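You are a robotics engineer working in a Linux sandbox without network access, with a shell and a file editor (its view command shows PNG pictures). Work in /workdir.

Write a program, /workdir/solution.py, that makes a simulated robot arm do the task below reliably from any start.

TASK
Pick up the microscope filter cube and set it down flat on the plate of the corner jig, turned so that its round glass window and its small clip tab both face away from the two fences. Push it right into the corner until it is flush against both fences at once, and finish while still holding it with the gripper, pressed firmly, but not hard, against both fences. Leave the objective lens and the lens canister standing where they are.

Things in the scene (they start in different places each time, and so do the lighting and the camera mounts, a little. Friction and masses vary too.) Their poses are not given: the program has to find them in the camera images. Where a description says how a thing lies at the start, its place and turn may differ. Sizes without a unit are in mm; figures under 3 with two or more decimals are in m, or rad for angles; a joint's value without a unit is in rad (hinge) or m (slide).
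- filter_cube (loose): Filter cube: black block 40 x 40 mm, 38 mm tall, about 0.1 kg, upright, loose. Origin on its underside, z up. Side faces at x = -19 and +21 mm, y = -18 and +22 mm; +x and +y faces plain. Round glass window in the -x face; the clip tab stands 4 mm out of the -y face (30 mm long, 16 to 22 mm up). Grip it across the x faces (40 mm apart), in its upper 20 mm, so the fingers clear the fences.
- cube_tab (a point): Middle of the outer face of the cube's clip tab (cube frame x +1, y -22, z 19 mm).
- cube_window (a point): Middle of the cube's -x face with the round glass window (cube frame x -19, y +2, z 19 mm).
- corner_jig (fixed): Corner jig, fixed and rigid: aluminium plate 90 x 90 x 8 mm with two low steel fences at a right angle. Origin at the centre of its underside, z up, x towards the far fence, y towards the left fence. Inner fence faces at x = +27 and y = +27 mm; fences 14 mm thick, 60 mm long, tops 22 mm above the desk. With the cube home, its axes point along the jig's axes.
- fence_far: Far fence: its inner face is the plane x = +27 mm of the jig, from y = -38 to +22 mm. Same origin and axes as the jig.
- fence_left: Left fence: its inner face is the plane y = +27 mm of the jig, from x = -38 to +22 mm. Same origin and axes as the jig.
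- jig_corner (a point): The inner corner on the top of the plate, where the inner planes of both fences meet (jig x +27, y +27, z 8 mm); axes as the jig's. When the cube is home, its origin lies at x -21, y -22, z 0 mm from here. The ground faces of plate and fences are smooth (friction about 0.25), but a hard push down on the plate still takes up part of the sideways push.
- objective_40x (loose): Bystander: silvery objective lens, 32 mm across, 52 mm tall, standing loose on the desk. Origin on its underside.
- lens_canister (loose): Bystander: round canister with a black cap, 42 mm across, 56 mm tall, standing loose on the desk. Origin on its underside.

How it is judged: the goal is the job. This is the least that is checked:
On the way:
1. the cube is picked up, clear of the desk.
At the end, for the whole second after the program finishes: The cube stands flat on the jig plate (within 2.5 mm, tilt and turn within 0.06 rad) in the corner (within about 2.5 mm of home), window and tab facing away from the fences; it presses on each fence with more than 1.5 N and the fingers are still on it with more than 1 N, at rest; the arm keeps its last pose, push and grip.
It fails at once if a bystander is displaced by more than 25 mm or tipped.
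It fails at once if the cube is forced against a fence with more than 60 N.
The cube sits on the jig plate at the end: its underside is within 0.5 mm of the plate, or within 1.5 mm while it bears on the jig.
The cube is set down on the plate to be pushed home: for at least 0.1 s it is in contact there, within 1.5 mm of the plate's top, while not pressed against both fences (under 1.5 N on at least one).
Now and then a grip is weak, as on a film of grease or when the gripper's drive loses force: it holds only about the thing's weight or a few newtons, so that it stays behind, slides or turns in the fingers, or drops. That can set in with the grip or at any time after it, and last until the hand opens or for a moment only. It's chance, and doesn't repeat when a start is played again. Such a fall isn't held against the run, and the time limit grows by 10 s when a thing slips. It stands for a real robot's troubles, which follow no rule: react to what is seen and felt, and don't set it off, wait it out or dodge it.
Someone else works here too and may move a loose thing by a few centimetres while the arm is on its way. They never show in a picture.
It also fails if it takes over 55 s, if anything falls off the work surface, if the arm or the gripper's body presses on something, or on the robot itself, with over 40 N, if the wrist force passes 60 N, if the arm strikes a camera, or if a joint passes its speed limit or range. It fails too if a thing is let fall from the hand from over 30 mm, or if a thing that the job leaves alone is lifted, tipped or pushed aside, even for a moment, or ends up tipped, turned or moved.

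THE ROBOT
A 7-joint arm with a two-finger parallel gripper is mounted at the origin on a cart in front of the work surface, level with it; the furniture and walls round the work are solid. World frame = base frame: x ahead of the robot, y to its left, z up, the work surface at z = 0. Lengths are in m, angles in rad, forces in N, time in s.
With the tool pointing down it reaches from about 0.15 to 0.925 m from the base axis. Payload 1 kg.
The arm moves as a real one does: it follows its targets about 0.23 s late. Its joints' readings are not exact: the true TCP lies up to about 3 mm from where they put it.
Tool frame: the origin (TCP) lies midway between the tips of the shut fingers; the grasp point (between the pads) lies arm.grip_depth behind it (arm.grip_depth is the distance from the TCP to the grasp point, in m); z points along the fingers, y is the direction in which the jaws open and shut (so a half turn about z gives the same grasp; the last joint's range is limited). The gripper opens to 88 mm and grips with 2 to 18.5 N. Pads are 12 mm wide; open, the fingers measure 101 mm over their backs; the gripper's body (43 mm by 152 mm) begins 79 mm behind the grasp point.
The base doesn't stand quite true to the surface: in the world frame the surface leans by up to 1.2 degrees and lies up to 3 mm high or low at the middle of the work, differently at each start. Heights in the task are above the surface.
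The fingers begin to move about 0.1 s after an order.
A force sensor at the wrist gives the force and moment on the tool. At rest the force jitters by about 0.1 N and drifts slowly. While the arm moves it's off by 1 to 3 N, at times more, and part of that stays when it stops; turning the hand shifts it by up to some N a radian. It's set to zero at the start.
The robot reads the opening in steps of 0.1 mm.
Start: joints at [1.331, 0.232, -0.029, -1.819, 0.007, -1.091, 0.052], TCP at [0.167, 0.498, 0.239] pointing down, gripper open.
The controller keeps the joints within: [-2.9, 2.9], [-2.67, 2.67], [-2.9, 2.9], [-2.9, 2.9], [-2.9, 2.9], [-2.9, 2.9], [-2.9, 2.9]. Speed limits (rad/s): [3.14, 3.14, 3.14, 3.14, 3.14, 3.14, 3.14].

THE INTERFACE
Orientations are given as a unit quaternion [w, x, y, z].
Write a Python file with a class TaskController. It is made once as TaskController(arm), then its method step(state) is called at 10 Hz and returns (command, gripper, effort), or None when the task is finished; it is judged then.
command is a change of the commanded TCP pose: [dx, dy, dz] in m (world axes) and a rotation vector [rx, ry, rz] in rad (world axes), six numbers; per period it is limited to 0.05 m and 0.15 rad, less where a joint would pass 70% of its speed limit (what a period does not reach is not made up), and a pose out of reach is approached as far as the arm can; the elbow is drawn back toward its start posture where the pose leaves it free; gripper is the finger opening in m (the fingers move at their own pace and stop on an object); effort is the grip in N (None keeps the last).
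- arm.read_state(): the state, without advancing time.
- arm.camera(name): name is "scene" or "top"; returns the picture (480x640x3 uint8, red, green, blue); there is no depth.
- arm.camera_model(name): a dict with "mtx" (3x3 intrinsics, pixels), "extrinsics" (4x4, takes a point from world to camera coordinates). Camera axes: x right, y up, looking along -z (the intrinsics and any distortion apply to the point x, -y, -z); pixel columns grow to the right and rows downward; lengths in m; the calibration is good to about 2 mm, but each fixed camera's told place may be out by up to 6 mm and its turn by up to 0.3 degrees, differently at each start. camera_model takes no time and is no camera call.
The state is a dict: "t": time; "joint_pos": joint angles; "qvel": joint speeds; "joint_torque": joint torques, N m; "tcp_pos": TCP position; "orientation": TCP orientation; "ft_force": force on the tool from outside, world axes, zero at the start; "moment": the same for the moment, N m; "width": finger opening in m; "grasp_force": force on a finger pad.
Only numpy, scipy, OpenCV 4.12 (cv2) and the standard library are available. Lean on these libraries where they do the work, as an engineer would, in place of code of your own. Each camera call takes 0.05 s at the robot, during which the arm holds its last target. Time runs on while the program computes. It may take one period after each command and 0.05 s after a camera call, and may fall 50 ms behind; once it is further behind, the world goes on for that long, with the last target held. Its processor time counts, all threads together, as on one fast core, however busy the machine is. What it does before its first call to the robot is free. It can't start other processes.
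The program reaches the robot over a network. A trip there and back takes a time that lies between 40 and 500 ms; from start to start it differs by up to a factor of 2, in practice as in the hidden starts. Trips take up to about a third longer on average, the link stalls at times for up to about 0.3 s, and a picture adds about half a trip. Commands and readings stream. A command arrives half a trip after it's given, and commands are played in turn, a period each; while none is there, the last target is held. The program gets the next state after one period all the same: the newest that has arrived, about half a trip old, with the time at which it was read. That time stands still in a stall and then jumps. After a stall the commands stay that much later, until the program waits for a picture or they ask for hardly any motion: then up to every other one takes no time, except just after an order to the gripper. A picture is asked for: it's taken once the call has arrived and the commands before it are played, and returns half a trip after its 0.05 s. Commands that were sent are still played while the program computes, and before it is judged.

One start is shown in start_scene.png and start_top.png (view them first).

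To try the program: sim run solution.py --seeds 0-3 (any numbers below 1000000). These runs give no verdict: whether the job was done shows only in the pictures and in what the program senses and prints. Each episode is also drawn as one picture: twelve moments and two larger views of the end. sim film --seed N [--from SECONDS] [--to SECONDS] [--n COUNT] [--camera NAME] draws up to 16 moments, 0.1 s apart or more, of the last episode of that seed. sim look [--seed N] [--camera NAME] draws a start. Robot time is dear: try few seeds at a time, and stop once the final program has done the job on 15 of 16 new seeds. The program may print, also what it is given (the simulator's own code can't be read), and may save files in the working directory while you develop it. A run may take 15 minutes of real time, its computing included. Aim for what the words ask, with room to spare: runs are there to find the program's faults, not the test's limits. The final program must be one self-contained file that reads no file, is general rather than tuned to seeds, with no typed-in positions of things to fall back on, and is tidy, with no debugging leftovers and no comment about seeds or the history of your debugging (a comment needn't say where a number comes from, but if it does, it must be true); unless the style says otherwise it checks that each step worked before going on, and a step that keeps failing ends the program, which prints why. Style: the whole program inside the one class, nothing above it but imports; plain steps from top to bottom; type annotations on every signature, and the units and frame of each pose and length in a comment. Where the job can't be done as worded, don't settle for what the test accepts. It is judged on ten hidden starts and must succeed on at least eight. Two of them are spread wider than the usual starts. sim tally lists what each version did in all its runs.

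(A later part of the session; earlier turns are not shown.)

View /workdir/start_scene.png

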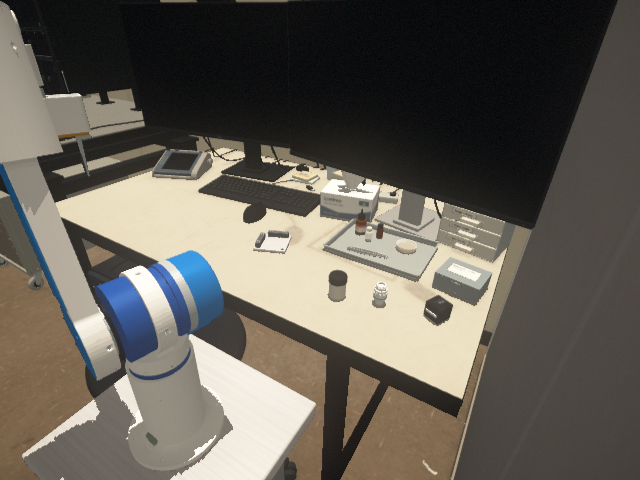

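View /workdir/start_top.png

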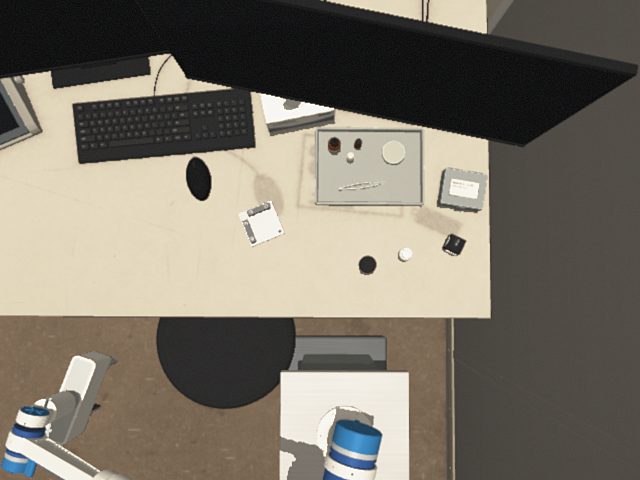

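```bash
cd /workdir; python3 show.py | tail -n 135 | cut -c1-150
```

```text
seed 0: ran (31.37 s, 0.08 s of it while the program computed)
  peaks (forces smoothed over 0.04 s; joint_speed as a share of its limit): {'wrist_N': 29.0, 'joint_speed': 0.26}
seed 0 drawn, picture: /workdir/pics/film_13_0.png
1 run
go 2.77 [ 469.9 -109.6  127.9] [-33.2  67.2  13.1] [ 2.19 -2.97 -0.94] [-0.15 -0.05 -0.04] 0.5 0. [-0.02  0.07] -49.6
go 2.88 [ 477.7 -125.1  125.1] [-28.2  55.5  11.5] [ 1.75 -4.88 -0.26] [-0.16 -0.07 -0.04] 0.5 0. [ 0.08 -0.03] -55.4
go 2.97 [ 483.8 -137.3  122.9] [-25.1  47.3  10.4] [ 1.38 -4.18  0.46] [-0.16 -0.03 -0.06] 0.5 0. [ 0.09 -0.09] -59.8
go 3.07 [ 488.2 -146.1  121.3] [-20.6  37.4   8.6] [ 0.86 -4.27  0.11] [-0.16 -0.04 -0.05] 0.5 0. [ 0.08 -0.11] -63.9
go 3.17 [ 490.8 -151.4  120.3] [-15.9  27.2   6.7] [ 0.47 -4.69 -0.6] [-0.16 -0.04 -0.05] 0.5 0. [ 0.08 -0.12] -67.3
go 3.27 [ 491.7 -153.2  120.0] [-11.0  16.6   4.8] [ 0.94 -4.79  0.31] [-0.17 -0.01 -0.05] 0.5 0. [ 0.07 -0.13] -70.0
go 3.37 [ 491.7 -153.2  120.0] [-6.6  8.1  3.1] [ 0.49 -5.44 -0.1] [-0.17 -0.02 -0.05] 0.5 0. [ 0.07 -0.09] -71.9
go 3.48 [ 491.7 -153.2  120.0] [-3.2  3.3  1.7] [ 0.61 -4.65 -0.11] [-0.17 -0.01 -0.03] 0.5 0. [ 0.05 -0.06] -73.0
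go 3.57 [ 491.7 -153.2  120.0] [-1.8  1.6  0.8] [ 0.5 -4.99 -0.06] [-0.16 -0.02 -0.06] 0.5 0. [-0.03 -0.03] -73.5
go 3.67 [ 491.7 -153.2  120.0] [-1.0  0.8 -0.3] [ 0.36 -4.59 -0.3] [-0.14 -0.02 -0.05] 0.5 0. [-0.13 -0.03] -73.7
go 3.77 [ 491.7 -153.2  120.0] [0.1 0.4 0.1] [ 0.49 -4.76 -0.12] [-0.15 -0.01 -0.05] 0.5 0. [-0.05 -0.04] -73.8
go 3.87 [ 491.7 -153.2  120.0] [0.9 0.1 0.6] [ 0.52 -4.84 -0.14] [-0.17 -0.02 -0.04] 0.5 0. [ 0.04 -0.06] -73.8
down 4.27 [ 491.7 -153.2  118.4] [ 0.2 -0.1  2.0] [ 0.54 -4.63 -0.05] [-0.15  0.0 -0.03] 0.5 0. [ 0.01 -0.03] -73.9
down 4.37 [ 491.7 -153.2  113.8] [ 0.1 -0.2  6.5] [ 0.45 -4.58 -0.19] [-0.15 -0.02 -0.03] 0.5 0. [ 0.01 -0.05] -73.9
down 4.47 [ 491.7 -153.2  106.6] [ 0.2 -0.1 12.8] [ 0.5 -4.55 -0.23] [-0.16 -0.02 -0.04] 0.5 0. [ 0.02 -0.06] -73.9
down 4.57 [ 491.7 -153.2   97.5] [ 0.4 -0.0 19.5] [ 0.74 -4.68 -0.1] [-0.16 -0.02 -0.04] 0.5 0. [ 0.09 -0.04] -73.8
down 4.67 [ 491.7 -153.2   87.5] [ 0.6 -0.0 25.2] [ 0.52 -5.14 -0.22] [-0.14 -0.02 -0.05] 0.5 0. [ 0.17 -0.04] -73.8
down 4.77 [ 491.7 -153.2   77.5] [ 0.5 -0.1 27.8] [ 0.1 -5.25  0.09] [-0.14 -0.02 -0.05] 0.5 0. [ 0.12 -0.04] -73.9
down 4.87 [ 491.7 -153.2   68.4] [ 0.3 -0.1 27.8] [ 0.6 -5.0  0.17] [-0.15 -0.02 -0.04] 0.5 0. [ 0.05 -0.04] -73.9
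down 4.97 [ 491.7 -153.2   61.2] [ 0.1 -0.1 25.2] [ 0.7 -4.77  0.28] [-0.16 -0.02 -0.04] 0.5 0. [ 0.0 -0.04] -73.9
down 5.07 [ 491.7 -153.2   56.6] [ 0.0 -0.1 20.4] [ 0.63 -5.09 -0.57] [-0.14 -0.01 -0.06] 0.5 0. [-0.03 -0.04] -73.9
down 5.17 [ 491.7 -153.2   55.0] [-0.1 -0.1 13.8] [ 0.14 -5.58 -0.4] [-0.17 -0.02 -0.04] 0.5 0. [-0.05 -0.04] -73.9
down 5.27 [ 491.7 -153.2   55.0] [-0.1 -0.1  7.5] [ 0.87 -5.17 -0.05] [-0.16 -0.0 -0.05] 0.5 0. [-0.05 -0.04] -73.9
down 5.37 [ 491.7 -153.2   55.0] [-0.1 -0.1  3.6] [ 0.65 -4.67  0.07] [-0.16 -0.0 -0.04] 0.5 0. [-0.04 -0.03] -73.9
down 5.47 [ 491.7 -153.2   55.0] [ 0.0 -0.1  1.8] [ 0.45 -4.71  0.1] [-0.17 -0.01 -0.04] 0.5 0. [-0.02 -0.04] -73.9
down 5.57 [ 491.7 -153.2   55.0] [-0.0 -0.1  0.6] [ 0.45 -4.95  0.1] [-0.14 -0.0 -0.03] 0.5 0. [-0.04 -0.04] -73.9
down 5.67 [ 491.7 -153.2   55.0] [-0.2 -0.0 -0.3] [ 0.63 -4.74  0.18] [-0.16 -0.01 -0.03] 0.5 0. [-0.1 -0.03] -73.9
down 5.77 [ 491.7 -153.2   55.0] [-0.2 -0.0 -0.3] [ 0.61 -4.78 -0.17] [-0.16 -0.01 -0.04] 0.5 0. [-0.08 -0.03] -73.9
touch 6.16 [ 491.7 -153.2   54.0] [ 0.1 -0.1  1.3] [ 0.6 -4.63 -0.07] [-0.18 -0.02 -0.04] 0.5 0. [-0.0 -0.03] -73.9
touch 6.26 [ 491.7 -153.2   53.0] [ 0.1 -0.1  2.3] [ 0.53 -4.68 -0.09] [-0.16 -0.01 -0.05] 0.5 0. [ 0.0 -0.04] -73.9
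touch 6.37 [ 491.7 -153.2   52.0] [ 0.1 -0.1  2.8] [ 0.52 -4.74 -0.03] [-0.15 -0.02 -0.05] 0.5 0. [ 0.01 -0.04] -73.9
touch 6.47 [ 491.7 -153.2   51.0] [ 0.1 -0.0  3.0] [ 0.36 -4.69  0.16] [-0.17  0.0 -0.06] 0.5 0. [ 0.01 -0.04] -73.9
touch 6.56 [ 491.7 -153.2   50.0] [ 0.1 -0.0  3.3] [ 0.34 -5.0 -0.13] [-0.16 -0.02 -0.04] 0.5 0. [ 0.01 -0.04] -73.9
touch 6.66 [ 491.7 -153.2   49.0] [ 0.1 -0.0  3.4] [ 0.66 -4.53  0.13] [-0.14 -0.02 -0.03] 0.5 0. [ 0.03 -0.04] -73.9
touch 6.77 [ 491.7 -153.2   48.0] [ 0.2 -0.1  3.6] [ 0.48 -4.77 -0.05] [-0.14 -0.03 -0.05] 0.5 0. [ 0.04 -0.04] -73.9
touch 6.87 [ 491.7 -153.2   47.0] [ 0.3 -0.1  3.8] [ 0.4 -4.56  0.03] [-0.14  0.01 -0.05] 0.5 0. [ 0.07 -0.04] -73.9
touch 6.96 [ 491.7 -153.2   46.0] [ 0.3 -0.1  4.0] [ 0.34 -4.64  0.1] [-0.16 -0.0 -0.04] 0.5 0. [ 0.09 -0.04] -73.9
touch 7.06 [ 491.7 -153.2   45.0] [ 0.3 -0.1  3.9] [ 0.46 -4.7  0.06] [-0.14  0.01 -0.05] 0.5 0. [ 0.08 -0.04] -73.9
touch 7.16 [ 491.7 -153.2   44.0] [ 0.2 -0.1  3.7] [ 0.6 -4.41  0.43] [-0.15 -0.04 -0.05] 0.5 0. [ 0.05 -0.04] -73.9
touch 7.26 [ 491.7 -153.2   43.0] [ 0.1 -0.1  3.5] [ 0.5 -4.62 -0.09] [-0.13 -0.03 -0.03] 0.5 0. [ 0.02 -0.04] -73.9
touch 7.36 [ 491.7 -153.2   42.0] [ 0.1 -0.1  3.4] [ 0.69 -4.86 -0.01] [-0.16 -0.01 -0.05] 0.5 0. [ 0.01 -0.04] -73.9
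touch 7.46 [ 491.7 -153.2   41.0] [ 0.1 -0.1  3.3] [ 0.49 -4.69  0.08] [-0.18 -0.03 -0.06] 0.5 0. [ 0.01 -0.04] -73.9
touch 7.57 [ 491.7 -153.2   40.0] [ 0.1 -0.1  3.2] [ 0.73 -4.64  0.06] [-0.15 -0.03 -0.04] 0.5 0. [ 0.0 -0.04] -73.9
touch 7.67 [ 491.7 -153.2   39.0] [ 0.1 -0.1  3.2] [ 0.64 -4.56 -0.31] [-0.15 -0.01 -0.05] 0.5 0. [ 0.0 -0.04] -73.9
touch 7.76 [ 491.7 -153.2   38.0] [ 0.1 -0.1  3.3] [ 0.68 -4.47  0.0] [-0.15 -0.02 -0.04] 0.5 0. [ 0.0 -0.04] -73.9
touch 7.86 [ 491.7 -153.2   37.0] [ 0.1 -0.1  3.3] [ 0.72 -4.74  0.21] [-0.15 -0.03 -0.03] 0.5 0. [ 0.0 -0.04] -73.9
touch 7.96 [ 491.7 -153.2   36.0] [ 0.1 -0.1  3.3] [ 0.5 -4.73  0.05] [-0.15 -0.02 -0.05] 0.5 0. [ 0.0 -0.04] -73.9
touch 8.06 [ 491.7 -153.2   35.0] [ 0.1 -0.1  3.3] [ 0.73 -4.62 -0.09] [-0.16 -0.03 -0.03] 0.5 0. [ 0.0 -0.04] -73.9
touch 8.17 [ 491.7 -153.2   34.0] [ 0.1 -0.1  3.3] [ 0.12 -4.31  3.66] [-0.08  0.08 -0.04] 0.5 1.8 [-0.01 -0.03] -73.9
touch 8.27 [ 491.7 -153.2   34.0] [ 0.7 -0.4  3.2] [-0.94 -3.78  8.4] [ 0.01  0.26 -0.04] 0.5 4.2 [ 0.07 -0.06] -73.9
touch 8.36 [ 491.7 -153.2   34.0] [ 1.2 -0.7  3.1] [-1.57 -3.99 12.1] [ 0.05  0.37 -0.05] 0.5 6. [ 0.14 -0.09] -73.9
touch 8.46 [ 491.7 -153.2   34.0] [ 1.7 -1.0  3.1] [-2.07 -3.18 15.92] [ 0.13  0.45 -0.06] 0.5 7.9 [ 0.18 -0.11] -73.9
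touch 8.56 [ 491.7 -153.2   34.0] [ 1.9 -1.2  3.0] [-2.37 -2.93 18.55] [ 0.18  0.55 -0.06] 0.5 9.2 [ 0.19 -0.12] -73.9
touch 8.66 [ 491.7 -153.2   34.0] [ 2.3 -1.4  3.1] [-2.48 -3.42 17.2] [ 0.12  0.52 -0.04] 0.5 8.7 [ 0.22 -0.14] -73.9
touch 8.76 [ 491.7 -153.2   34.0] [ 2.5 -1.5  3.1] [-2.31 -3.16 17.4] [ 0.13  0.53 -0.06] 0.5 8.6 [ 0.24 -0.15] -73.9
touch 8.86 [ 491.7 -153.2   34.0] [ 2.5 -1.5  3.1] [-2.36 -3.35 17.26] [ 0.12  0.54 -0.05] 0.5 8.7 [ 0.24 -0.15] -73.9
touch 8.96 [ 491.7 -153.2   34.0] [ 2.5 -1.5  3.1] [-2.2 -3.27 17.47] [ 0.13  0.53 -0.06] 0.5 8.7 [ 0.24 -0.15] -73.9
up 9.35 [ 491.7 -153.2   35.9] [ 2.5 -1.5  1.1] [-2.33 -3.37 17.38] [ 0.13  0.52 -0.05] 0.5 8.7 [ 0.24 -0.15] -73.9
up 9.44 [ 491.7 -153.2   40.9] [ 2.5 -1.5 -3.8] [-2.17 -3.49 16.0] [ 0.08  0.45 -0.05] 0.5 7.8 [ 0.25 -0.15] -73.9
up 9.54 [ 491.7 -153.2   47.1] [ 2.5 -1.5 -9.9] [ 0.29 -4.96  6.71] [-0.19  0.04 -0.07] 0.5 3.4 [ 0.27 -0.16] -73.9
up 9.65 [ 491.7 -153.2   52.1] [  0.5  -0.3 -14.6] [ 0.7 -5.2  0.06] [-0.16 -0.01 -0.06] 0.5 0. [-0.01 -0.05] -73.9
up 9.74 [ 491.7 -153.2   54.1] [ -0.9   0.3 -14.3] [ 0.44 -4.77 -0.13] [-0.15 -0.02 -0.04] 0.5 0. [-0.19  0.01] -73.9
up 9.84 [ 491.7 -153.2   54.1] [-1.8  0.4 -9.9] [ 0.52 -4.7  0.24] [-0.15 -0.0 -0.05] 0.5 0. [-0.23  0.02] -73.9
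up 9.94 [ 491.7 -153.2   54.1] [-1.1  0.2 -5.0] [ 0.5 -4.52 -0.22] [-0.16 -0.02 -0.05] 0.5 0. [-0.12 -0.01] -73.9
up 10.05 [ 491.7 -153.2   54.1] [-0.4  0.1 -1.8] [ 0.39 -4.49 -0.15] [-0.14 -0.01 -0.05] 10.6 0. [-0.02 -0.03] -73.9
up 10.14 [ 491.7 -153.2   54.1] [-0.2  0.1 -0.6] [ 0.54 -4.42 -0.04] [-0.14 -0.03 -0.06] 26.8 0. [-0.02 -0.03] -73.9
up 10.24 [ 491.7 -153.2   54.1] [-0.2  0.0 -0.2] [ 0.59 -4.69  0.13] [-0.16 -0.03 -0.06] 45.3 0. [-0.02 -0.03] -73.9
up 10.35 [ 491.7 -153.2   54.1] [-0.1 -0.0  0.1] [ 0.63 -4.87 -0.09] [-0.15 -0.01 -0.04] 64.6 0. [-0.02 -0.03] -73.9
up 10.44 [ 491.7 -153.2   54.1] [ 0.1 -0.0  0.2] [ 0.55 -4.53  0.11] [-0.16 -0.01 -0.06] 69.3 0. [-0.0 -0.03] -73.9
up 10.54 [ 491.7 -153.2   54.1] [ 0.3 -0.1  0.4] [ 0.69 -4.66 -0.01] [-0.16 -0.02 -0.06] 69.9 0. [ 0.01 -0.04] -73.9
up 10.65 [ 491.7 -153.2   54.1] [ 0.4 -0.1  0.5] [ 0.69 -4.66  0.13] [-0.16 -0.03 -0.04] 70. 0. [ 0.03 -0.04] -73.9
up 10.74 [ 491.7 -153.2   54.1] [ 0.6 -0.2  0.6] [ 0.63 -4.84  0.08] [-0.15 -0.02 -0.04] 70. 0. [ 0.04 -0.05] -73.9
up 10.85 [ 491.7 -153.2   54.1] [ 0.8 -0.2  0.7] [ 0.49 -4.68 -0.03] [-0.16 -0.04 -0.06] 70. 0. [ 0.06 -0.05] -73.9
up 10.95 [ 491.7 -153.2   54.1] [ 0.8 -0.2  0.8] [ 0.6 -4.68  0.04] [-0.16 -0.03 -0.03] 70. 0. [ 0.06 -0.05] -73.9
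up 11.05 [ 491.7 -153.2   54.1] [ 0.5 -0.1  0.6] [ 0.69 -4.65 -0.02] [-0.15 -0.02 -0.04] 70. 0. [ 0.03 -0.04] -73.9
up 11.14 [ 491.7 -153.2   54.1] [ 0.3 -0.1  0.5] [ 0.22 -4.9  0.05] [-0.16 -0.01 -0.04] 70. 0. [ 0.01 -0.04] -73.9
up 11.24 [ 491.7 -153.2   54.1] [ 0.1 -0.1  0.5] [ 0.53 -4.73 -0.3] [-0.17 -0.03 -0.04] 70. 0. [-0.01 -0.03] -73.9
pre 11.68 [ 491.7 -153.2   53.2] [ 0.1 -0.0  1.3] [ 0.51 -4.61  0.01] [-0.18 -0.03 -0.02] 70. 0. [-0.0 -0.03] -73.9
pre 11.78 [ 491.7 -153.2   50.6] [ 0.1 -0.1  3.8] [ 0.7 -4.76 -0.11] [-0.16 -0.01 -0.06] 70. 0. [ 0.01 -0.04] -73.9
pre 11.88 [ 491.7 -153.2   46.6] [ 0.3 -0.1  7.6] [ 0.38 -4.84 -0.2] [-0.16  0.0 -0.04] 70. 0. [ 0.06 -0.05] -73.9
pre 11.98 [ 491.7 -153.2   41.6] [ 0.6 -0.2 11.9] [ 0.77 -4.8  0.14] [-0.13 -0.03 -0.06] 70. 0. [ 0.15 -0.07] -73.9
pre 12.08 [ 491.7 -153.2   36.1] [ 0.6 -0.1 14.5] [ 0.66 -4.7  0.17] [-0.16 -0.03 -0.05] 70. 0. [ 0.13 -0.06] -73.9
pre 12.19 [ 491.7 -153.2   30.5] [ 0.3 -0.1 15.3] [ 0.59 -4.88 -0.0] [-0.14 -0.02 -0.04] 70. 0. [ 0.07 -0.05] -73.9
pre 12.28 [ 491.7 -153.2   25.5] [ 0.2 -0.1 15.6] [ 0.52 -4.63 -0.06] [-0.16 -0.02 -0.04] 70. 0. [ 0.03 -0.04] -73.9
pre 12.39 [ 491.7 -153.2   21.5] [ 0.1 -0.1 13.7] [ 0.34 -4.55 -0.17] [-0.16 -0.02 -0.05] 70. 0. [ 0.0 -0.04] -73.9
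pre 12.48 [ 491.7 -153.2   18.9] [ 0.0 -0.0 11.5] [ 0.62 -4.43  0.31] [-0.15 -0.02 -0.05] 70. 0. [-0.01 -0.03] -73.9
pre 12.58 [ 491.7 -153.2   18.1] [-0.0 -0.0  7.8] [ 0.7 -4.5 -0.04] [-0.15 -0.03 -0.04] 70. 0. [-0.02 -0.03] -73.9
pre 12.68 [ 491.7 -153.2   18.1] [-0.0 -0.0  4.3] [ 0.48 -4.87 -0.13] [-0.16 -0.04 -0.05] 70. 0. [-0.03 -0.03] -73.9
pre 12.78 [ 491.7 -153.2   18.1] [-0.0 -0.0  2.1] [ 0.49 -4.56  0.17] [-0.14 -0.03 -0.04] 70. 0. [-0.02 -0.03] -73.9
pre 12.88 [ 491.7 -153.2   18.1] [ 0.1 -0.1  1.2] [ 0.6 -4.65  0.21] [-0.16 -0.02 -0.05] 70. 0. [-0.01 -0.03] -73.9
pre 12.98 [ 491.7 -153.2   18.1] [ 0.1 -0.1  0.8] [ 0.58 -4.8  0.27] [-0.15 -0.05 -0.06] 70. 0. [ 0.01 -0.04] -73.9
close 13.38 [ 491.7 -153.2   18.1] [ 0.1 -0.1  0.4] [ 0.68 -4.77  0.01] [-0.15 -0.02 -0.05] 70. 0. [ 0.01 -0.04] -73.9
close 13.47 [ 491.7 -153.2   18.1] [ 0.1 -0.1  0.4] [ 0.47 -4.92  0.09] [-0.16 -0.04 -0.05] 67.8 0. [ 0.01 -0.04] -73.9
close 13.57 [ 491.7 -153.2   18.1] [ 0.1 -0.1  0.4] [ 0.63 -4.92  0.01] [-0.15  0.0 -0.04] 52.7 0. [ 0.0 -0.04] -73.9
close 13.68 [ 491.7 -153.2   18.1] [ 0.1 -0.1  0.3] [ 0.55 -4.7  0.54] [-0.15 -0.02 -0.05] 40. 17.9 [ 0.02 -0.04] -73.9
close 13.78 [ 491.7 -153.2   18.1] [ 0.1 -0.1  0.3] [ 0.63 -4.61  1.21] [-0.16 -0.0 -0.06] 40. 17.9 [ 0.01 -0.04] -73.9
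close 13.88 [ 491.7 -153.2   18.1] [ 0.1 -0.1  0.3] [ 0.63 -4.74  1.65] [-0.14 -0.01 -0.05] 40. 17.9 [ 0.01 -0.04] -73.9
close 13.97 [ 491.7 -153.2   18.1] [ 0.1 -0.1  0.3] [-0.19 -4.46  3.07] [-0.1  0.1 -0.05] 40. 17.9 [ 0.0 -0.04] -73.9
close 14.07 [ 491.7 -153.2   18.1] [ 0.2 -0.1  0.3] [-0.1 -4.37  3.51] [-0.07  0.15 -0.05] 40. 17.9 [-0.0 -0.04] -73.9
close 14.18 [ 491.7 -153.2   18.1] [ 0.2 -0.1  0.3] [-0.36 -4.19  4.18] [-0.08  0.14 -0.05] 40. 17.9 [-0.0 -0.04] -73.9
close 14.28 [ 491.7 -153.2   18.1] [ 0.3 -0.2  0.3] [-0.36 -4.3  4.87] [-0.07  0.16 -0.04] 40. 17.9 [-0.0 -0.04] -73.9
close 14.38 [ 491.7 -153.2   18.1] [ 0.3 -0.2  0.3] [-0.55 -4.21  5.54] [-0.06  0.17 -0.04] 40. 17.9 [-0.0 -0.04] -73.9
close 14.47 [ 491.7 -153.2   18.1] [ 0.3 -0.2  0.3] [-0.54 -4.23  6.0] [-0.05  0.2 -0.05] 40. 17.9 [-0.0 -0.04] -73.9
close 14.57 [ 491.7 -153.2   18.1] [ 0.3 -0.2  0.3] [-0.21 -4.39  5.23] [-0.07  0.13 -0.04] 40. 17.9 [ 0.0 -0.04] -73.9
close 14.68 [ 491.7 -153.2   18.1] [ 0.3 -0.2  0.3] [-0.27 -4.39  5.01] [-0.08  0.14 -0.04] 40. 17.9 [ 0.0 -0.04] -73.9
close 14.78 [ 491.7 -153.2   18.1] [ 0.3 -0.2  0.3] [-0.13 -4.43  4.93] [-0.08  0.13 -0.05] 40. 17.9 [-0.0 -0.04] -73.9
lift 15.17 [ 491.7 -153.2   20.6] [ 0.3 -0.2 -2.2] [ 0.86 -5.08  2.96] [-0.22 -0.06 -0.05] 40. 17.9 [ 0.02 -0.05] -73.9
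lift 15.27 [ 491.7 -153.2   27.8] [ 0.2 -0.1 -9.4] [ 0.95 -5.13  1.22] [-0.19 -0.07 -0.05] 40. 17.9 [ 0.02 -0.04] -73.9
lift 15.37 [ 491.7 -153.2   39.1] [ -1.3   0.5 -20.2] [ 0.22 -4.69 -1.4] [-0.15  0.04 -0.05] 40. 17.9 [-0.18  0.03] -73.9
lift 15.47 [ 491.7 -153.2   53.3] [ -2.5   0.8 -30.1] [ 0.45 -4.85 -1.42] [-0.15  0.0 -0.04] 40. 17.9 [-0.29  0.07] -73.9
lift 15.57 [ 491.7 -153.2   69.0] [ -2.2   0.8 -38.3] [ 0.81 -4.93 -1.31] [-0.15 -0.03 -0.04] 40. 17.9 [-0.27  0.08] -73.9
lift 15.67 [ 491.7 -153.2   84.8] [ -0.8   0.7 -42.2] [ 1.19 -4.68 -1.55] [-0.15 -0.04 -0.04] 40. 17.9 [-0.13  0.07] -73.8
lift 15.78 [ 491.7 -153.2   99.0] [  0.0   0.4 -41.1] [ 0.72 -4.46 -1.26] [-0.16 -0.03 -0.03] 40. 17.9 [-0.03  0.03] -73.8
lift 15.88 [ 491.7 -153.2  110.3] [  0.3   0.2 -37.6] [ 0.86 -4.72 -1.1] [-0.15 -0.02 -0.04] 40. 17.9 [0.02 0.01] -73.8
lift 15.97 [ 491.7 -153.2  117.5] [  0.3   0.2 -32.0] [ 0.67 -4.41 -1.35] [-0.15 -0.02 -0.05] 40. 17.9 [0.04 0.0] -73.8
lift 16.07 [ 491.7 -153.2  120.0] [  0.4   0.1 -20.6] [ 0.86 -4.86 -0.64] [-0.16 -0.01 -0.04] 40. 17.9 [ 0.06 -0.02] -73.8
lift 16.17 [ 491.7 -153.2  120.0] [  0.5  -0.1 -11.5] [ 0.58 -4.94 -0.83] [-0.15 -0.02 -0.05] 40. 17.9 [ 0.08 -0.03] -73.9
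lift 16.27 [ 491.7 -153.2  120.0] [ 0.4 -0.1 -4.7] [ 0.67 -4.9 -0.9] [-0.13 -0.01 -0.05] 40. 17.9 [ 0.07 -0.04] -73.9
lift 16.37 [ 491.7 -153.2  120.0] [ 0.2 -0.0 -2.0] [ 0.44 -5.05 -0.88] [-0.15 -0.0 -0.04] 40. 17.9 [ 0.02 -0.03] -73.9
lift 16.4 [ 491.7 -153.2  120.0] [ 0.1 -0.0 -1.5] [ 0.17 -4.95 -1.03] [-0.13 -0.01 -0.03] 40. 17.9 [ 0.01 -0.03] -73.9
lift 16.57 [ 491.7 -153.2  120.0] [-0.2 -0.0 -0.3] [ 0.78 -4.51 -1.1] [-0.14 -0.03 -0.03] 40. 17.9 [-0.04 -0.03] -73.9
lift 16.67 [ 491.7 -153.2  120.0] [-0.2 -0.1 -0.0] [ 0.61 -4.6 -1.09] [-0.13 -0.02 -0.04] 40. 17.9 [-0.04 -0.04] -73.9
carry 17.07 [ 491.9 -152.3  120.0] [-0.2 -1.0  0.4] [ 0.64 -4.84 -1.21] [-0.15 -0.01 -0.04] 40. 17.9 [-0.01 -0.06] -73.9
carry 17.17 [ 492.4 -149.5  120.0] [-0.7 -3.7  0.4] [ 0.57 -4.77 -0.97] [-0.16 -0.01 -0.04] 40. 17.9 [-0.0 -0.05] -73.8
carry 17.27 [ 493.3 -144.9  120.0] [-1.3 -7.8  0.5] [ 0.57 -4.84 -1.16] [-0.16 -0.02 -0.05] 40. 17.9 [ 0.01 -0.05] -73.6
carry 17.37 [ 494.6 -138.6  120.0] [ -1.8 -12.9   0.8] [ 0.53 -4.93 -1.26] [-0.17 -0.02 -0.05] 40. 17.9 [ 0.05 -0.06] -72.9
carry 17.47 [ 496.1 -130.6  120.0] [ -2.5 -18.4   1.1] [ 0.79 -5.18 -1.22] [-0.17 -0.02 -0.07] 40. 17.9 [ 0.08 -0.07] -71.7
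carry 17.57 [ 498.0 -121.0  120.0] [ -3.9 -23.2   0.8] [ 0.54 -3.84 -1.96] [-0.16 -0.02 -0.05] 40. 17.9 [ 0.04 -0.05] -69.7
carry 17.68 [ 500.2 -109.9  120.0] [ -4.9 -26.8   0.6] [ 0.36 -4.15 -1.16] [-0.16 -0.02 -0.06] 40. 17.9 [ 0.02 -0.04] -66.8
carry 17.77 [502.6 -97.4 120.0] [ -5.6 -30.8   0.6] [ 0.81 -4.38 -1.26] [-0.14 -0.04 -0.05] 40. 17.9 [ 0.02 -0.03] -63.4
carry 17.87 [505.3 -83.7 120.0] [ -6.5 -35.6   0.6] [ 1.34 -4.2 -1.09] [-0.16 -0.04 -0.06] 40. 17.9 [ 0.02 -0.03] -59.7
carry 17.97 [508.2 -68.9 120.0] [ -7.2 -39.3   0.6] [ 1.14 -3.72 -0.49] [-0.13 -0.04 -0.05] 40. 17.9 [ 0.02 -0.03] -55.1
carry 18.07 [511.3 -53.2 120.0] [ -7.8 -42.5   0.6] [ 1.19 -3.5 -0.85] [-0.15 -0.06 -0.04] 40. 17.9 [ 0.02 -0.03] -50.0
carry 18.17 [514.5 -36.7 120.0] [ -8.2 -45.3   0.6] [ 1.49 -4.22 -1.51] [-0.14 -0.04 -0.06] 40. 17.9 [ 0.03 -0.03] -44.4
carry 18.27 [517.9 -19.6 120.0] [ -8.5 -47.6   0.6] [ 1.67 -3.98 -1.44] [-0.13 -0.05 -0.05] 40. 17.9 [ 0.06 -0.03] -38.3
carry 18.37 [521.3  -2.2 120.0] [ -8.6 -49.4   0.6] [ 1.99 -3.74 -0.03] [-0.1 -0.05 -0.04] 40. 17.9 [ 0.1 -0.02] -31.9
carry 18.47 [524.7  15.4 120.0] [ -9.1 -50.8   0.6] [ 2.03 -3.12 -1.71] [-0.09 -0.07 -0.04] 40. 17.9 [ 0.09 -0.02] -25.3
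carry 18.57 [528.2  33.1 120.0] [-10.2 -52.2   0.7] [ 1.52 -2.49 -0.54] [-0.1 -0.04 -0.04] 40. 17.9 [ 0.06 -0.03] -18.5
carry 18.67 [531.6  50.5 120.0] [-10.6 -52.8   1.0] [ 1.98 -3.01 -1.58] [-0.06 -0.05 -0.04] 40. 17.9 [ 0.09 -0.04] -11.6
carry 18.77 [534.9  67.6 120.0] [-10.1 -51.0   1.2] [ 2.2 -2.38 -0.26] [-0.07 -0.07 -0.04] 40. 17.9 [ 0.11 -0.04] -3.8
```

```text
lift 15.57 [ 491.70 -153.20   69.00] [ -2.20   0.80 -38.30] [ 0.81 -4.93 -1.31] [-0.15 -0.03 -0.04] 40.0 17.9 [-0.27  0.08] -73.9
lift 15.67 [ 491.70 -153.20   84.80] [ -0.80   0.70 -42.20] [ 1.19 -4.68 -1.55] [-0.15 -0.04 -0.04] 40.0 17.9 [-0.13  0.07] -73.8
lift 15.78 [ 491.70 -153.20   99.00] [  0.00   0.40 -41.10] [ 0.72 -4.46 -1.26] [-0.16 -0.03 -0.03] 40.0 17.9 [-0.03  0.03] -73.8
lift 15.88 [ 491.70 -153.20  110.30] [  0.30   0.20 -37.60] [ 0.86 -4.72 -1.10] [-0.15 -0.02 -0.04] 40.0 17.9 [0.02 0.01] -73.8
lift 15.97 [ 491.70 -153.20  117.50] [  0.30   0.20 -32.00] [ 0.67 -4.41 -1.35] [-0.15 -0.02 -0.05] 40.0 17.9 [0.04 0.00] -73.8
lift 16.07 [ 491.70 -153.20  120.00] [  0.40   0.10 -20.60] [ 0.86 -4.86 -0.64] [-0.16 -0.01 -0.04] 40.0 17.9 [ 0.06 -0.02] -73.8
lift 16.17 [ 491.70 -153.20  120.00] [  0.50  -0.10 -11.50] [ 0.58 -4.94 -0.83] [-0.15 -0.02 -0.05] 40.0 17.9 [ 0.08 -0.03] -73.9
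lift 16.27 [ 491.70 -153.20  120.00] [ 0.40 -0.10 -4.70] [ 0.67 -4.90 -0.90] [-0.13 -0.01 -0.05] 40.0 17.9 [ 0.07 -0.04] -73.9
lift 16.37 [ 491.70 -153.20  120.00] [ 0.20 -0.00 -2.00] [ 0.44 -5.05 -0.88] [-0.15 -0.00 -0.04] 40.0 17.9 [ 0.02 -0.03] -73.9
lift 16.40 [ 491.70 -153.20  120.00] [ 0.10 -0.00 -1.50] [ 0.17 -4.95 -1.03] [-0.13 -0.01 -0.03] 40.0 17.9 [ 0.01 -0.03] -73.9
lift 16.57 [ 491.70 -153.20  120.00] [-0.20 -0.00 -0.30] [ 0.78 -4.51 -1.10] [-0.14 -0.03 -0.03] 40.0 17.9 [-0.04 -0.03] -73.9
lift 16.67 [ 491.70 -153.20  120.00] [-0.20 -0.10 -0.00] [ 0.61 -4.60 -1.09] [-0.13 -0.02 -0.04] 40.0 17.9 [-0.04 -0.04] -73.9
carry 17.07 [ 491.90 -152.30  120.00] [-0.20 -1.00  0.40] [ 0.64 -4.84 -1.21] [-0.15 -0.01 -0.04] 40.0 17.9 [-0.01 -0.06] -73.9
carry 17.17 [ 492.40 -149.50  120.00] [-0.70 -3.70  0.40] [ 0.57 -4.77 -0.97] [-0.16 -0.01 -0.04] 40.0 17.9 [-0.00 -0.05] -73.8
carry 17.27 [ 493.30 -144.90  120.00] [-1.30 -7.80  0.50] [ 0.57 -4.84 -1.16] [-0.16 -0.02 -0.05] 40.0 17.9 [ 0.01 -0.05] -73.6
carry 17.37 [ 494.60 -138.60  120.00] [ -1.80 -12.90   0.80] [ 0.53 -4.93 -1.26] [-0.17 -0.02 -0.05] 40.0 17.9 [ 0.05 -0.06] -72.9
carry 17.47 [ 496.10 -130.60  120.00] [ -2.50 -18.40   1.10] [ 0.79 -5.18 -1.22] [-0.17 -0.02 -0.07] 40.0 17.9 [ 0.08 -0.07] -71.7
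carry 17.57 [ 498.00 -121.00  120.00] [ -3.90 -23.20   0.80] [ 0.54 -3.84 -1.96] [-0.16 -0.02 -0.05] 40.0 17.9 [ 0.04 -0.05] -69.7
carry 17.68 [ 500.20 -109.90  120.00] [ -4.90 -26.80   0.60] [ 0.36 -4.15 -1.16] [-0.16 -0.02 -0.06] 40.0 17.9 [ 0.02 -0.04] -66.8
carry 17.77 [502.60 -97.40 120.00] [ -5.60 -30.80   0.60] [ 0.81 -4.38 -1.26] [-0.14 -0.04 -0.05] 40.0 17.9 [ 0.02 -0.03] -63.4
carry 17.87 [505.30 -83.70 120.00] [ -6.50 -35.60   0.60] [ 1.34 -4.20 -1.09] [-0.16 -0.04 -0.06] 40.0 17.9 [ 0.02 -0.03] -59.7
carry 17.97 [508.20 -68.90 120.00] [ -7.20 -39.30   0.60] [ 1.14 -3.72 -0.49] [-0.13 -0.04 -0.05] 40.0 17.9 [ 0.02 -0.03] -55.1
carry 18.07 [511.30 -53.20 120.00] [ -7.80 -42.50   0.60] [ 1.19 -3.50 -0.85] [-0.15 -0.06 -0.04] 40.0 17.9 [ 0.02 -0.03] -50.0
carry 18.17 [514.50 -36.70 120.00] [ -8.20 -45.30   0.60] [ 1.49 -4.22 -1.51] [-0.14 -0.04 -0.06] 40.0 17.9 [ 0.03 -0.03] -44.4
carry 18.27 [517.90 -19.60 120.00] [ -8.50 -47.60   0.60] [ 1.67 -3.98 -1.44] [-0.13 -0.05 -0.05] 40.0 17.9 [ 0.06 -0.03] -38.3
carry 18.37 [521.30  -2.20 120.00] [ -8.60 -49.40   0.60] [ 1.99 -3.74 -0.03] [-0.10 -0.05 -0.04] 40.0 17.9 [ 0.10 -0.02] -31.9
carry 18.47 [524.70  15.40 120.00] [ -9.10 -50.80   0.60] [ 2.03 -3.12 -1.71] [-0.09 -0.07 -0.04] 40.0 17.9 [ 0.09 -0.02] -25.3
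carry 18.57 [528.20  33.10 120.00] [-10.20 -52.20   0.70] [ 1.52 -2.49 -0.54] [-0.10 -0.04 -0.04] 40.0 17.9 [ 0.06 -0.03] -18.5
carry 18.67 [531.60  50.50 120.00] [-10.60 -52.80   1.00] [ 1.98 -3.01 -1.58] [-0.06 -0.05 -0.04] 40.0 17.9 [ 0.09 -0.04] -11.6
carry 18.77 [534.90  67.60 120.00] [-10.10 -51.00   1.20] [ 2.20 -2.38 -0.26] [-0.07 -0.07 -0.04] 40.0 17.9 [ 0.11 -0.04] -3.8
carry 18.87 [538.20  84.00 120.00] [-10.20 -51.60   1.20] [ 1.68 -1.03 -1.48] [-0.07 -0.06 -0.03] 40.0 17.9 [ 0.11 -0.03] 2.7
carry 18.97 [541.20  99.80 120.00] [ -9.90 -50.10   1.20] [ 1.64 -1.26 -1.51] [-0.05 -0.05 -0.02] 40.0 17.9 [ 0.11 -0.03] 9.8
carry 19.07 [544.10 114.60 120.00] [ -9.50 -48.00   1.20] [ 0.80 -1.58 -1.19] [-0.04 -0.06 -0.03] 40.0 17.9 [ 0.11 -0.03] 16.7
carry 19.17 [546.80 128.30 120.00] [ -9.00 -45.40   1.20] [ 1.51 -1.35 -0.64] [-0.01 -0.04 -0.03] 40.0 17.9 [ 0.11 -0.02] 23.4
carry 19.27 [549.30 140.80 120.00] [ -8.40 -42.30   1.20] [ 0.53 -0.82 -1.31] [-0.03 -0.05  0.00] 40.0 17.9 [ 0.11 -0.01] 29.8
carry 19.37 [551.40 151.90 120.00] [ -7.70 -38.70   1.20] [ 1.27 -0.72 -1.71] [-0.02 -0.02  0.00] 40.0 17.9 [ 0.11 -0.01] 35.8
carry 19.48 [553.30 161.50 120.00] [ -6.80 -33.60   1.20] [ 0.65 -0.63 -1.40] [-0.00 -0.04 -0.01] 40.0 17.9 [0.11 0.00] 41.9
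carry 19.57 [554.90 169.50 120.00] [ -6.20 -30.30   1.20] [ 1.12 -0.67 -1.07] [-0.00 -0.03 -0.01] 40.0 17.9 [0.11 0.01] 46.5
carry 19.67 [556.10 175.80 120.00] [ -5.30 -25.60   1.20] [ 0.67  0.19 -1.60] [ 0.00 -0.02  0.00] 40.0 17.9 [0.11 0.01] 51.0
carry 19.77 [557.00 180.40 120.00] [ -4.40 -20.60   1.20] [ 0.73 -0.27 -0.85] [-0.00 -0.02 -0.02] 40.0 17.9 [0.11 0.02] 54.9
carry 19.87 [557.60 183.20 120.00] [ -3.40 -15.40   1.20] [ 0.14 -0.83 -1.45] [-0.01 -0.00 -0.02] 40.0 17.9 [0.12 0.04] 58.1
carry 19.97 [557.70 184.10 120.00] [-2.60 -8.70  1.30] [ 0.46 -0.35 -0.74] [ 0.01  0.01 -0.01] 40.0 17.9 [0.12 0.09] 60.8
carry 20.07 [557.70 184.10 118.20] [-1.70 -3.70  3.10] [ 0.63  0.15 -1.39] [ 0.01 -0.01 -0.01] 40.0 17.9 [0.11 0.10] 62.8
carry 20.18 [557.70 184.10 112.80] [-0.80 -1.50  8.00] [ 0.57 -0.11 -0.63] [ 0.00 -0.01 -0.01] 40.0 17.9 [0.09 0.07] 63.9
carry 20.27 [557.70 184.10 104.50] [-0.50 -0.90 15.20] [ 0.28 -0.16 -0.92] [-0.01 -0.01  0.02] 40.0 17.9 [0.03 0.02] 64.3
carry 20.38 [557.70 184.10  94.10] [-0.10 -0.40 22.20] [ 0.37 -0.18 -0.88] [-0.02 -0.00 -0.02] 40.0 17.9 [0.05 0.03] 64.6
carry 20.47 [557.70 184.10  82.50] [ 0.90  0.10 29.00] [ 0.21 -0.07 -0.73] [ 0.01 -0.02 -0.01] 40.0 17.9 [0.12 0.07] 64.6
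carry 20.57 [557.70 184.10  70.90] [ 1.40  0.40 32.70] [ 0.31  0.15 -0.84] [ 0.01 -0.01  0.00] 40.0 17.9 [0.15 0.09] 64.7
carry 20.67 [557.70 184.10  60.50] [ 0.80  0.20 32.70] [ 0.43  0.16 -1.30] [ 0.01 -0.00 -0.00] 40.0 17.9 [0.08 0.07] 64.7
carry 20.77 [557.70 184.10  52.20] [ 0.40  0.10 29.90] [-0.21  0.18 -1.23] [ 0.00 -0.01 -0.00] 40.0 17.9 [0.02 0.05] 64.7
carry 20.87 [557.70 184.10  46.80] [ 0.20  0.10 24.30] [ 0.38  0.08 -1.18] [ 0.00  0.00 -0.00] 40.0 17.9 [-0.01  0.04] 64.7
carry 20.97 [557.70 184.10  45.00] [ 0.00  0.00 16.50] [ 0.55 -0.30 -1.38] [-0.00  0.00  0.00] 40.0 17.9 [-0.03  0.03] 64.7
carry 21.07 [557.70 184.10  45.00] [-0.10 -0.00  8.50] [ 0.69 -0.02 -1.21] [ 0.00 -0.02 -0.01] 40.0 17.9 [-0.04  0.03] 64.7
carry 21.17 [557.70 184.10  45.00] [-0.10 -0.00  4.30] [ 0.43  0.15 -0.91] [ 0.01  0.01 -0.01] 40.0 17.9 [-0.03  0.03] 64.7
carry 21.27 [557.70 184.10  45.00] [-0.20 -0.10  1.80] [ 0.41  0.37 -0.86] [ 0.01 -0.01 -0.02] 40.0 17.9 [-0.02  0.02] 64.7
carry 21.37 [557.70 184.10  45.00] [-0.60 -0.30  0.80] [ 0.22  0.25 -0.80] [-0.00 -0.02  0.01] 40.0 17.9 [-0.04  0.01] 64.7
carry 21.47 [557.70 184.10  45.00] [-1.00 -0.40  0.30] [ 0.13  0.16 -1.14] [ 0.02 -0.00  0.01] 40.0 17.9 [-0.07 -0.01] 64.7
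carry 21.57 [557.70 184.10  45.00] [-0.50 -0.30  0.30] [ 0.44  0.37 -1.09] [ 0.01 -0.02  0.00] 40.0 17.9 [-0.02  0.01] 64.7
set 21.97 [557.70 184.10  44.00] [ 0.00 -0.00  1.40] [ 0.44  0.20 -0.95] [ 0.02 -0.01 -0.01] 40.0 17.9 [0.02 0.02] 64.7
set 22.07 [557.70 184.10  43.00] [ 0.00 -0.00  2.30] [ 0.58  0.20 -0.77] [ 0.01 -0.01 -0.01] 40.0 17.9 [0.02 0.03] 64.7
set 22.17 [557.70 184.10  42.00] [ 0.10 -0.00  2.90] [ 0.26  0.19 -0.99] [-0.01  0.01  0.00] 40.0 17.9 [0.03 0.04] 64.7
set 22.27 [557.70 184.10  41.00] [ 0.10 -0.10  3.10] [ 0.28  0.31 -0.81] [-0.01  0.00 -0.01] 40.0 17.9 [0.02 0.03] 64.7
set 22.38 [557.70 184.10  40.00] [ 0.10 -0.10  3.10] [ 0.48  0.44 -0.90] [ 0.02 -0.02 -0.01] 40.0 17.9 [0.02 0.03] 64.7
set 22.47 [557.70 184.10  39.00] [ 0.10 -0.10  3.20] [ 0.16  0.23 -1.11] [ 0.02 -0.00 -0.01] 40.0 17.9 [0.02 0.03] 64.7
set 22.57 [557.70 184.10  38.00] [ 0.10 -0.00  3.20] [ 0.40 -0.01 -0.81] [-0.01 -0.02 -0.01] 40.0 17.9 [0.02 0.03] 64.7
set 22.68 [557.70 184.10  37.00] [ 0.10 -0.00  3.20] [ 0.27 -0.26 -1.07] [-0.01  0.00 -0.01] 40.0 17.9 [0.02 0.03] 64.7
set 22.77 [557.70 184.10  36.00] [ 0.10 -0.00  3.20] [ 0.28  0.08 -0.78] [-0.02 -0.00 -0.00] 40.0 17.9 [0.02 0.03] 64.7
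set 22.87 [557.70 184.10  35.00] [ 0.10 -0.00  3.20] [ 0.71  0.55 -0.89] [ 0.00 -0.01 -0.02] 40.0 17.9 [0.02 0.03] 64.7
set 22.97 [557.70 184.10  34.00] [ 0.10 -0.00  3.30] [ 0.06 -0.11 -1.00] [ 0.00 -0.00 -0.02] 40.0 17.9 [0.02 0.03] 64.7
set 23.07 [557.70 184.10  33.00] [ 0.10 -0.00  3.30] [-0.01 -0.09 -0.69] [-0.00 -0.02  0.00] 40.0 17.9 [0.02 0.03] 64.7
set 23.17 [557.70 184.10  32.00] [ 0.10 -0.00  3.30] [ 0.22  0.19 -1.03] [-0.01  0.00 -0.02] 40.0 17.9 [0.02 0.03] 64.7
set 23.27 [557.70 184.10  31.00] [ 0.10 -0.00  3.30] [ 0.18  0.16 -1.02] [ 0.01 -0.01  0.01] 40.0 17.9 [0.02 0.03] 64.7
set 23.37 [557.70 184.10  30.00] [ 0.10 -0.00  3.30] [ 0.40  0.30 -0.68] [-0.00  0.00  0.00] 40.0 17.9 [0.02 0.03] 64.7
set 23.47 [557.70 184.10  29.00] [ 0.10 -0.00  3.30] [ 0.21 -0.02 -0.94] [ 0.02 -0.01  0.00] 40.0 17.9 [0.02 0.03] 64.7
set 23.57 [557.70 184.10  28.00] [ 0.10 -0.00  3.30] [ 0.57  0.08 -0.98] [ 0.01 -0.02 -0.01] 40.0 17.9 [0.02 0.03] 64.7
set 23.67 [557.70 184.10  27.00] [ 0.10 -0.10  3.40] [-0.47 -0.37  0.90] [-0.01  0.08  0.01] 40.0 17.9 [0.01 0.02] 64.7
set 23.77 [557.70 184.10  26.00] [0.80 0.00 4.20] [-0.49 -0.20  3.77] [0.03 0.17 0.01] 40.0 17.9 [0.10 0.05] 64.7
set 23.88 [557.70 184.10  26.00] [1.50 0.20 4.10] [-1.10 -0.45  8.52] [0.10 0.35 0.04] 40.0 17.9 [0.19 0.07] 64.7
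set 23.97 [557.70 184.10  26.00] [2.20 0.40 4.00] [-1.36 -0.36  9.90] [0.15 0.41 0.03] 40.0 17.9 [0.28 0.10] 64.7
set 24.07 [557.70 184.10  26.00] [2.80 0.60 4.00] [-1.28 -0.27 10.61] [0.15 0.46 0.03] 40.0 17.9 [0.35 0.12] 64.7
set 24.17 [557.70 184.10  26.00] [2.90 0.70 4.00] [-1.48 -0.41 11.36] [0.13 0.48 0.00] 40.0 17.9 [0.37 0.13] 64.7
set 24.27 [557.70 184.10  26.00] [3.00 0.70 4.00] [-1.48 -0.44 11.61] [0.12 0.47 0.03] 40.0 17.9 [0.39 0.13] 64.7
set 24.38 [557.70 184.10  26.00] [3.10 0.70 4.00] [-1.52 -0.51 11.52] [0.14 0.47 0.05] 40.0 17.9 [0.39 0.13] 64.7
set 24.47 [557.70 184.10  26.00] [3.10 0.70 4.00] [-1.45 -0.52 11.69] [0.13 0.49 0.03] 40.0 17.9 [0.39 0.13] 64.7
set 24.57 [557.70 184.10  26.00] [3.10 0.70 4.00] [-1.46 -0.51 11.62] [0.14 0.50 0.02] 40.0 17.9 [0.39 0.14] 64.7
x 24.67 [558.70 183.70  26.00] [2.20 1.10 4.00] [-1.55 -0.52 11.61] [0.13 0.49 0.04] 40.0 17.9 [0.39 0.14] 64.7
x 24.77 [559.60 183.20  26.00] [1.30 1.60 4.00] [-1.50 -0.52 11.56] [0.14 0.48 0.02] 40.0 17.9 [0.40 0.14] 64.7
x 24.87 [560.50 182.80  26.00] [0.80 2.10 4.00] [-1.59 -0.23 11.49] [0.20 0.51 0.02] 40.0 17.9 [0.42 0.16] 64.7
x 24.97 [561.40 182.40  26.00] [0.70 2.60 4.00] [-1.80  0.22 11.77] [0.25 0.53 0.02] 40.0 17.9 [0.45 0.19] 64.7
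x 25.07 [562.30 181.90  26.00] [0.60 2.90 4.00] [-1.59  0.46 11.61] [0.30 0.55 0.01] 40.0 17.9 [0.45 0.21] 64.7
x 25.17 [563.20 181.50  26.00] [0.50 3.20 4.00] [-1.76  0.57 11.39] [0.32 0.53 0.01] 40.0 17.9 [0.45 0.22] 64.7
x 25.27 [564.10 181.10  26.00] [0.40 3.40 4.00] [-1.78  0.43 11.32] [0.35 0.55 0.04] 40.0 17.9 [0.45 0.23] 64.8
x 25.37 [565.00 180.70  26.00] [0.40 3.60 4.00] [-1.89  0.84 11.51] [0.36 0.53 0.02] 40.0 17.9 [0.45 0.24] 64.8
x 25.47 [565.90 180.20  26.00] [0.40 3.70 4.00] [-1.64  0.94 11.39] [0.39 0.55 0.01] 40.0 17.9 [0.45 0.24] 64.8
x 25.57 [566.80 179.80  26.00] [0.40 3.80 4.00] [-1.66  0.71 11.06] [0.40 0.53 0.03] 40.0 17.9 [0.45 0.25] 64.8
x 25.67 [567.70 179.40  26.00] [0.30 3.80 4.00] [-1.75  0.88 11.40] [0.39 0.54 0.01] 40.0 17.9 [0.45 0.25] 64.8
x 25.77 [568.60 179.00  26.00] [0.40 3.80 4.00] [-1.76  1.12 11.52] [0.38 0.53 0.02] 40.0 17.9 [0.45 0.24] 64.8
x 25.87 [569.50 178.50  26.00] [0.30 4.00 4.00] [-1.83  0.90 11.28] [0.39 0.55 0.01] 40.0 17.9 [0.44 0.24] 64.8
x 25.97 [570.40 178.10  26.00] [0.10 4.10 3.90] [-2.50  1.03 12.12] [0.43 0.66 0.03] 40.0 17.9 [0.42 0.24] 64.8
x 26.07 [571.30 177.70  26.00] [-0.80  4.50  3.90] [-3.89  1.20 13.77] [ 0.49  1.00 -0.00] 40.0 17.9 [0.32 0.25] 64.8
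x 26.17 [572.20 177.20  26.00] [-1.60  4.90  3.90] [-5.51  1.58 15.05] [ 0.56  1.27 -0.03] 40.0 17.9 [0.23 0.26] 64.8
x 26.27 [573.10 176.80  26.00] [-2.50  5.30  3.80] [-7.09  1.69 16.45] [ 0.62  1.55 -0.05] 40.0 17.9 [0.14 0.26] 64.8
x 26.37 [573.10 176.80  26.00] [-2.50  5.30  3.80] [-8.86  1.88 17.98] [ 0.62  1.80 -0.07] 40.0 17.9 [0.04 0.27] 64.9
x 26.47 [573.10 176.80  26.00] [-2.50  5.30  3.80] [-10.28   2.34  19.49] [ 0.64  2.02 -0.06] 39.9 17.9 [-0.04  0.27] 64.9
x 26.57 [573.10 176.80  26.00] [-2.50  5.30  3.80] [-10.76   2.41  19.45] [ 0.64  2.08 -0.09] 39.9 17.9 [-0.09  0.27] 64.9
x 26.67 [573.10 176.80  26.00] [-2.50  5.30  3.80] [-11.27   2.38  20.00] [ 0.62  2.12 -0.09] 39.9 17.9 [-0.11  0.27] 64.9
x 26.77 [573.10 176.80  26.00] [-2.50  5.30  3.80] [-11.33   2.27  19.98] [ 0.63  2.15 -0.10] 39.9 17.8 [-0.11  0.27] 64.9
x 26.87 [573.10 176.80  26.00] [-2.40  5.30  3.80] [-11.52   2.29  19.99] [ 0.63  2.17 -0.08] 39.9 17.9 [-0.12  0.27] 64.9
x 26.92 [573.10 176.80  26.00] [-2.40  5.30  3.80] [-11.39   2.34  20.04] [ 0.63  2.15 -0.10] 39.9 17.9 [-0.12  0.27] 64.9
x 26.92 [573.10 176.80  26.00] [-2.40  5.30  3.80] [-11.39   2.34  20.04] [ 0.63  2.15 -0.10] 39.9 17.9 [-0.12  0.27] 64.9
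y 27.17 [573.50 177.70  26.00] [-2.90  4.40  3.80] [-11.49   2.33  20.01] [ 0.64  2.17 -0.07] 39.9 17.9 [-0.12  0.27] 64.9
y 27.27 [574.00 178.60  26.00] [-3.30  3.50  3.80] [-11.49   2.48  20.23] [ 0.64  2.17 -0.08] 39.9 17.9 [-0.12  0.27] 64.9
y 27.37 [574.40 179.50  26.00] [-3.70  2.60  3.80] [-11.33   2.28  20.00] [ 0.60  2.16 -0.09] 39.9 17.9 [-0.12  0.27] 64.9
y 27.47 [574.80 180.40  26.00] [-4.10  1.70  3.80] [-11.87   1.99  20.58] [ 0.57  2.23 -0.11] 39.9 17.8 [-0.14  0.25] 64.9
y 27.57 [575.30 181.30  26.00] [-4.50  0.90  3.80] [-12.36   1.46  21.36] [ 0.47  2.33 -0.12] 39.9 17.8 [-0.18  0.21] 64.9
y 27.67 [575.70 182.20  26.00] [-4.90  0.00  3.70] [-12.71   1.21  21.62] [ 0.41  2.44 -0.12] 39.9 17.9 [-0.22  0.17] 64.9
y 27.77 [576.10 183.10  26.00] [-5.20 -0.80  3.70] [-13.49   0.29  22.79] [ 0.27  2.61 -0.13] 39.9 17.9 [-0.28  0.12] 64.9
y 27.87 [576.50 184.10  26.00] [-5.60 -1.60  3.70] [-14.33  -0.50  23.26] [ 0.21  2.71 -0.10] 39.9 17.9 [-0.32  0.07] 64.8
y 27.97 [577.00 185.00  26.00] [-6.00 -2.40  3.60] [-15.28  -1.33  24.16] [ 0.01  2.82 -0.00] 39.9 18.0 [-0.38  0.01] 64.9
y 28.07 [577.40 185.90  26.00] [-6.20 -2.90  3.60] [-15.21  -1.47  24.56] [-0.04  2.89  0.03] 39.9 18.0 [-0.41 -0.02] 64.8
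y 28.17 [577.40 185.90  26.00] [-5.80 -2.00  3.70] [-15.01  -1.03  24.46] [-0.02  2.89  0.04] 39.9 18.0 [-0.41 -0.02] 64.8
y 28.27 [577.40 185.90  26.00] [-5.40 -1.10  3.70] [-15.36  -1.18  24.06] [-0.01  2.88  0.03] 39.9 18.0 [-0.40 -0.02] 64.8
y 28.37 [577.40 185.90  26.00] [-4.90 -0.20  3.70] [-15.25  -1.26  24.48] [-0.01  2.87  0.03] 39.9 18.0 [-0.40 -0.02] 64.8
y 28.42 [577.40 185.90  26.00] [-4.70  0.20  3.70] [-15.36  -1.15  24.63] [-0.03  2.87  0.01] 39.9 18.0 [-0.40 -0.01] 64.8
y 28.42 [577.40 185.90  26.00] [-4.70  0.20  3.70] [-15.36  -1.15  24.63] [-0.03  2.87  0.01] 39.9 18.0 [-0.40 -0.01] 64.8
y 28.42 [577.40 185.90  26.00] [-4.70  0.20  3.70] [-15.36  -1.15  24.63] [-0.03  2.87  0.01] 39.9 18.0 [-0.40 -0.01] 64.8
y 28.77 [577.40 185.90  26.00] [-4.50  0.80  3.70] [-15.17  -1.61  24.43] [-0.03  2.89  0.08] 39.9 18.0 [-0.41 -0.03] 64.8
y 28.88 [577.40 185.90  26.00] [-4.50  0.80  3.70] [-15.12  -1.51  24.37] [-0.03  2.88  0.09] 39.9 18.0 [-0.41 -0.03] 64.8
y 28.98 [577.40 185.90  26.00] [-4.50  0.80  3.70] [-15.20  -1.34  24.36] [-0.06  2.91  0.07] 39.9 18.0 [-0.41 -0.03] 64.8
y 29.07 [577.40 185.90  26.00] [-4.50  0.80  3.70] [-15.24  -1.72  24.54] [-0.05  2.89  0.08] 39.9 18.0 [-0.41 -0.03] 64.8
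y 29.18 [577.40 185.90  26.00] [-4.50  0.80  3.70] [-15.12  -1.53  24.54] [-0.05  2.89  0.06] 39.9 18.0 [-0.41 -0.03] 64.8
y 29.27 [577.40 185.90  26.00] [-4.50  0.80  3.70] [-15.12  -1.47  24.51] [-0.05  2.87  0.09] 39.9 18.0 [-0.41 -0.03] 64.8
y 29.37 [577.40 185.90  26.00] [-4.50  0.80  3.70] [-15.15  -1.49  24.53] [-0.07  2.89  0.08] 39.9 18.0 [-0.41 -0.03] 64.8
y 29.47 [577.40 185.90  26.00] [-4.50  0.80  3.70] [-15.18  -1.38  24.72] [-0.05  2.90  0.06] 39.9 18.0 [-0.41 -0.03] 64.8
y 29.57 [577.40 185.90  26.00] [-4.50  0.80  3.70] [-15.21  -1.66  24.40] [-0.04  2.87  0.06] 39.9 18.0 [-0.41 -0.03] 64.8
```

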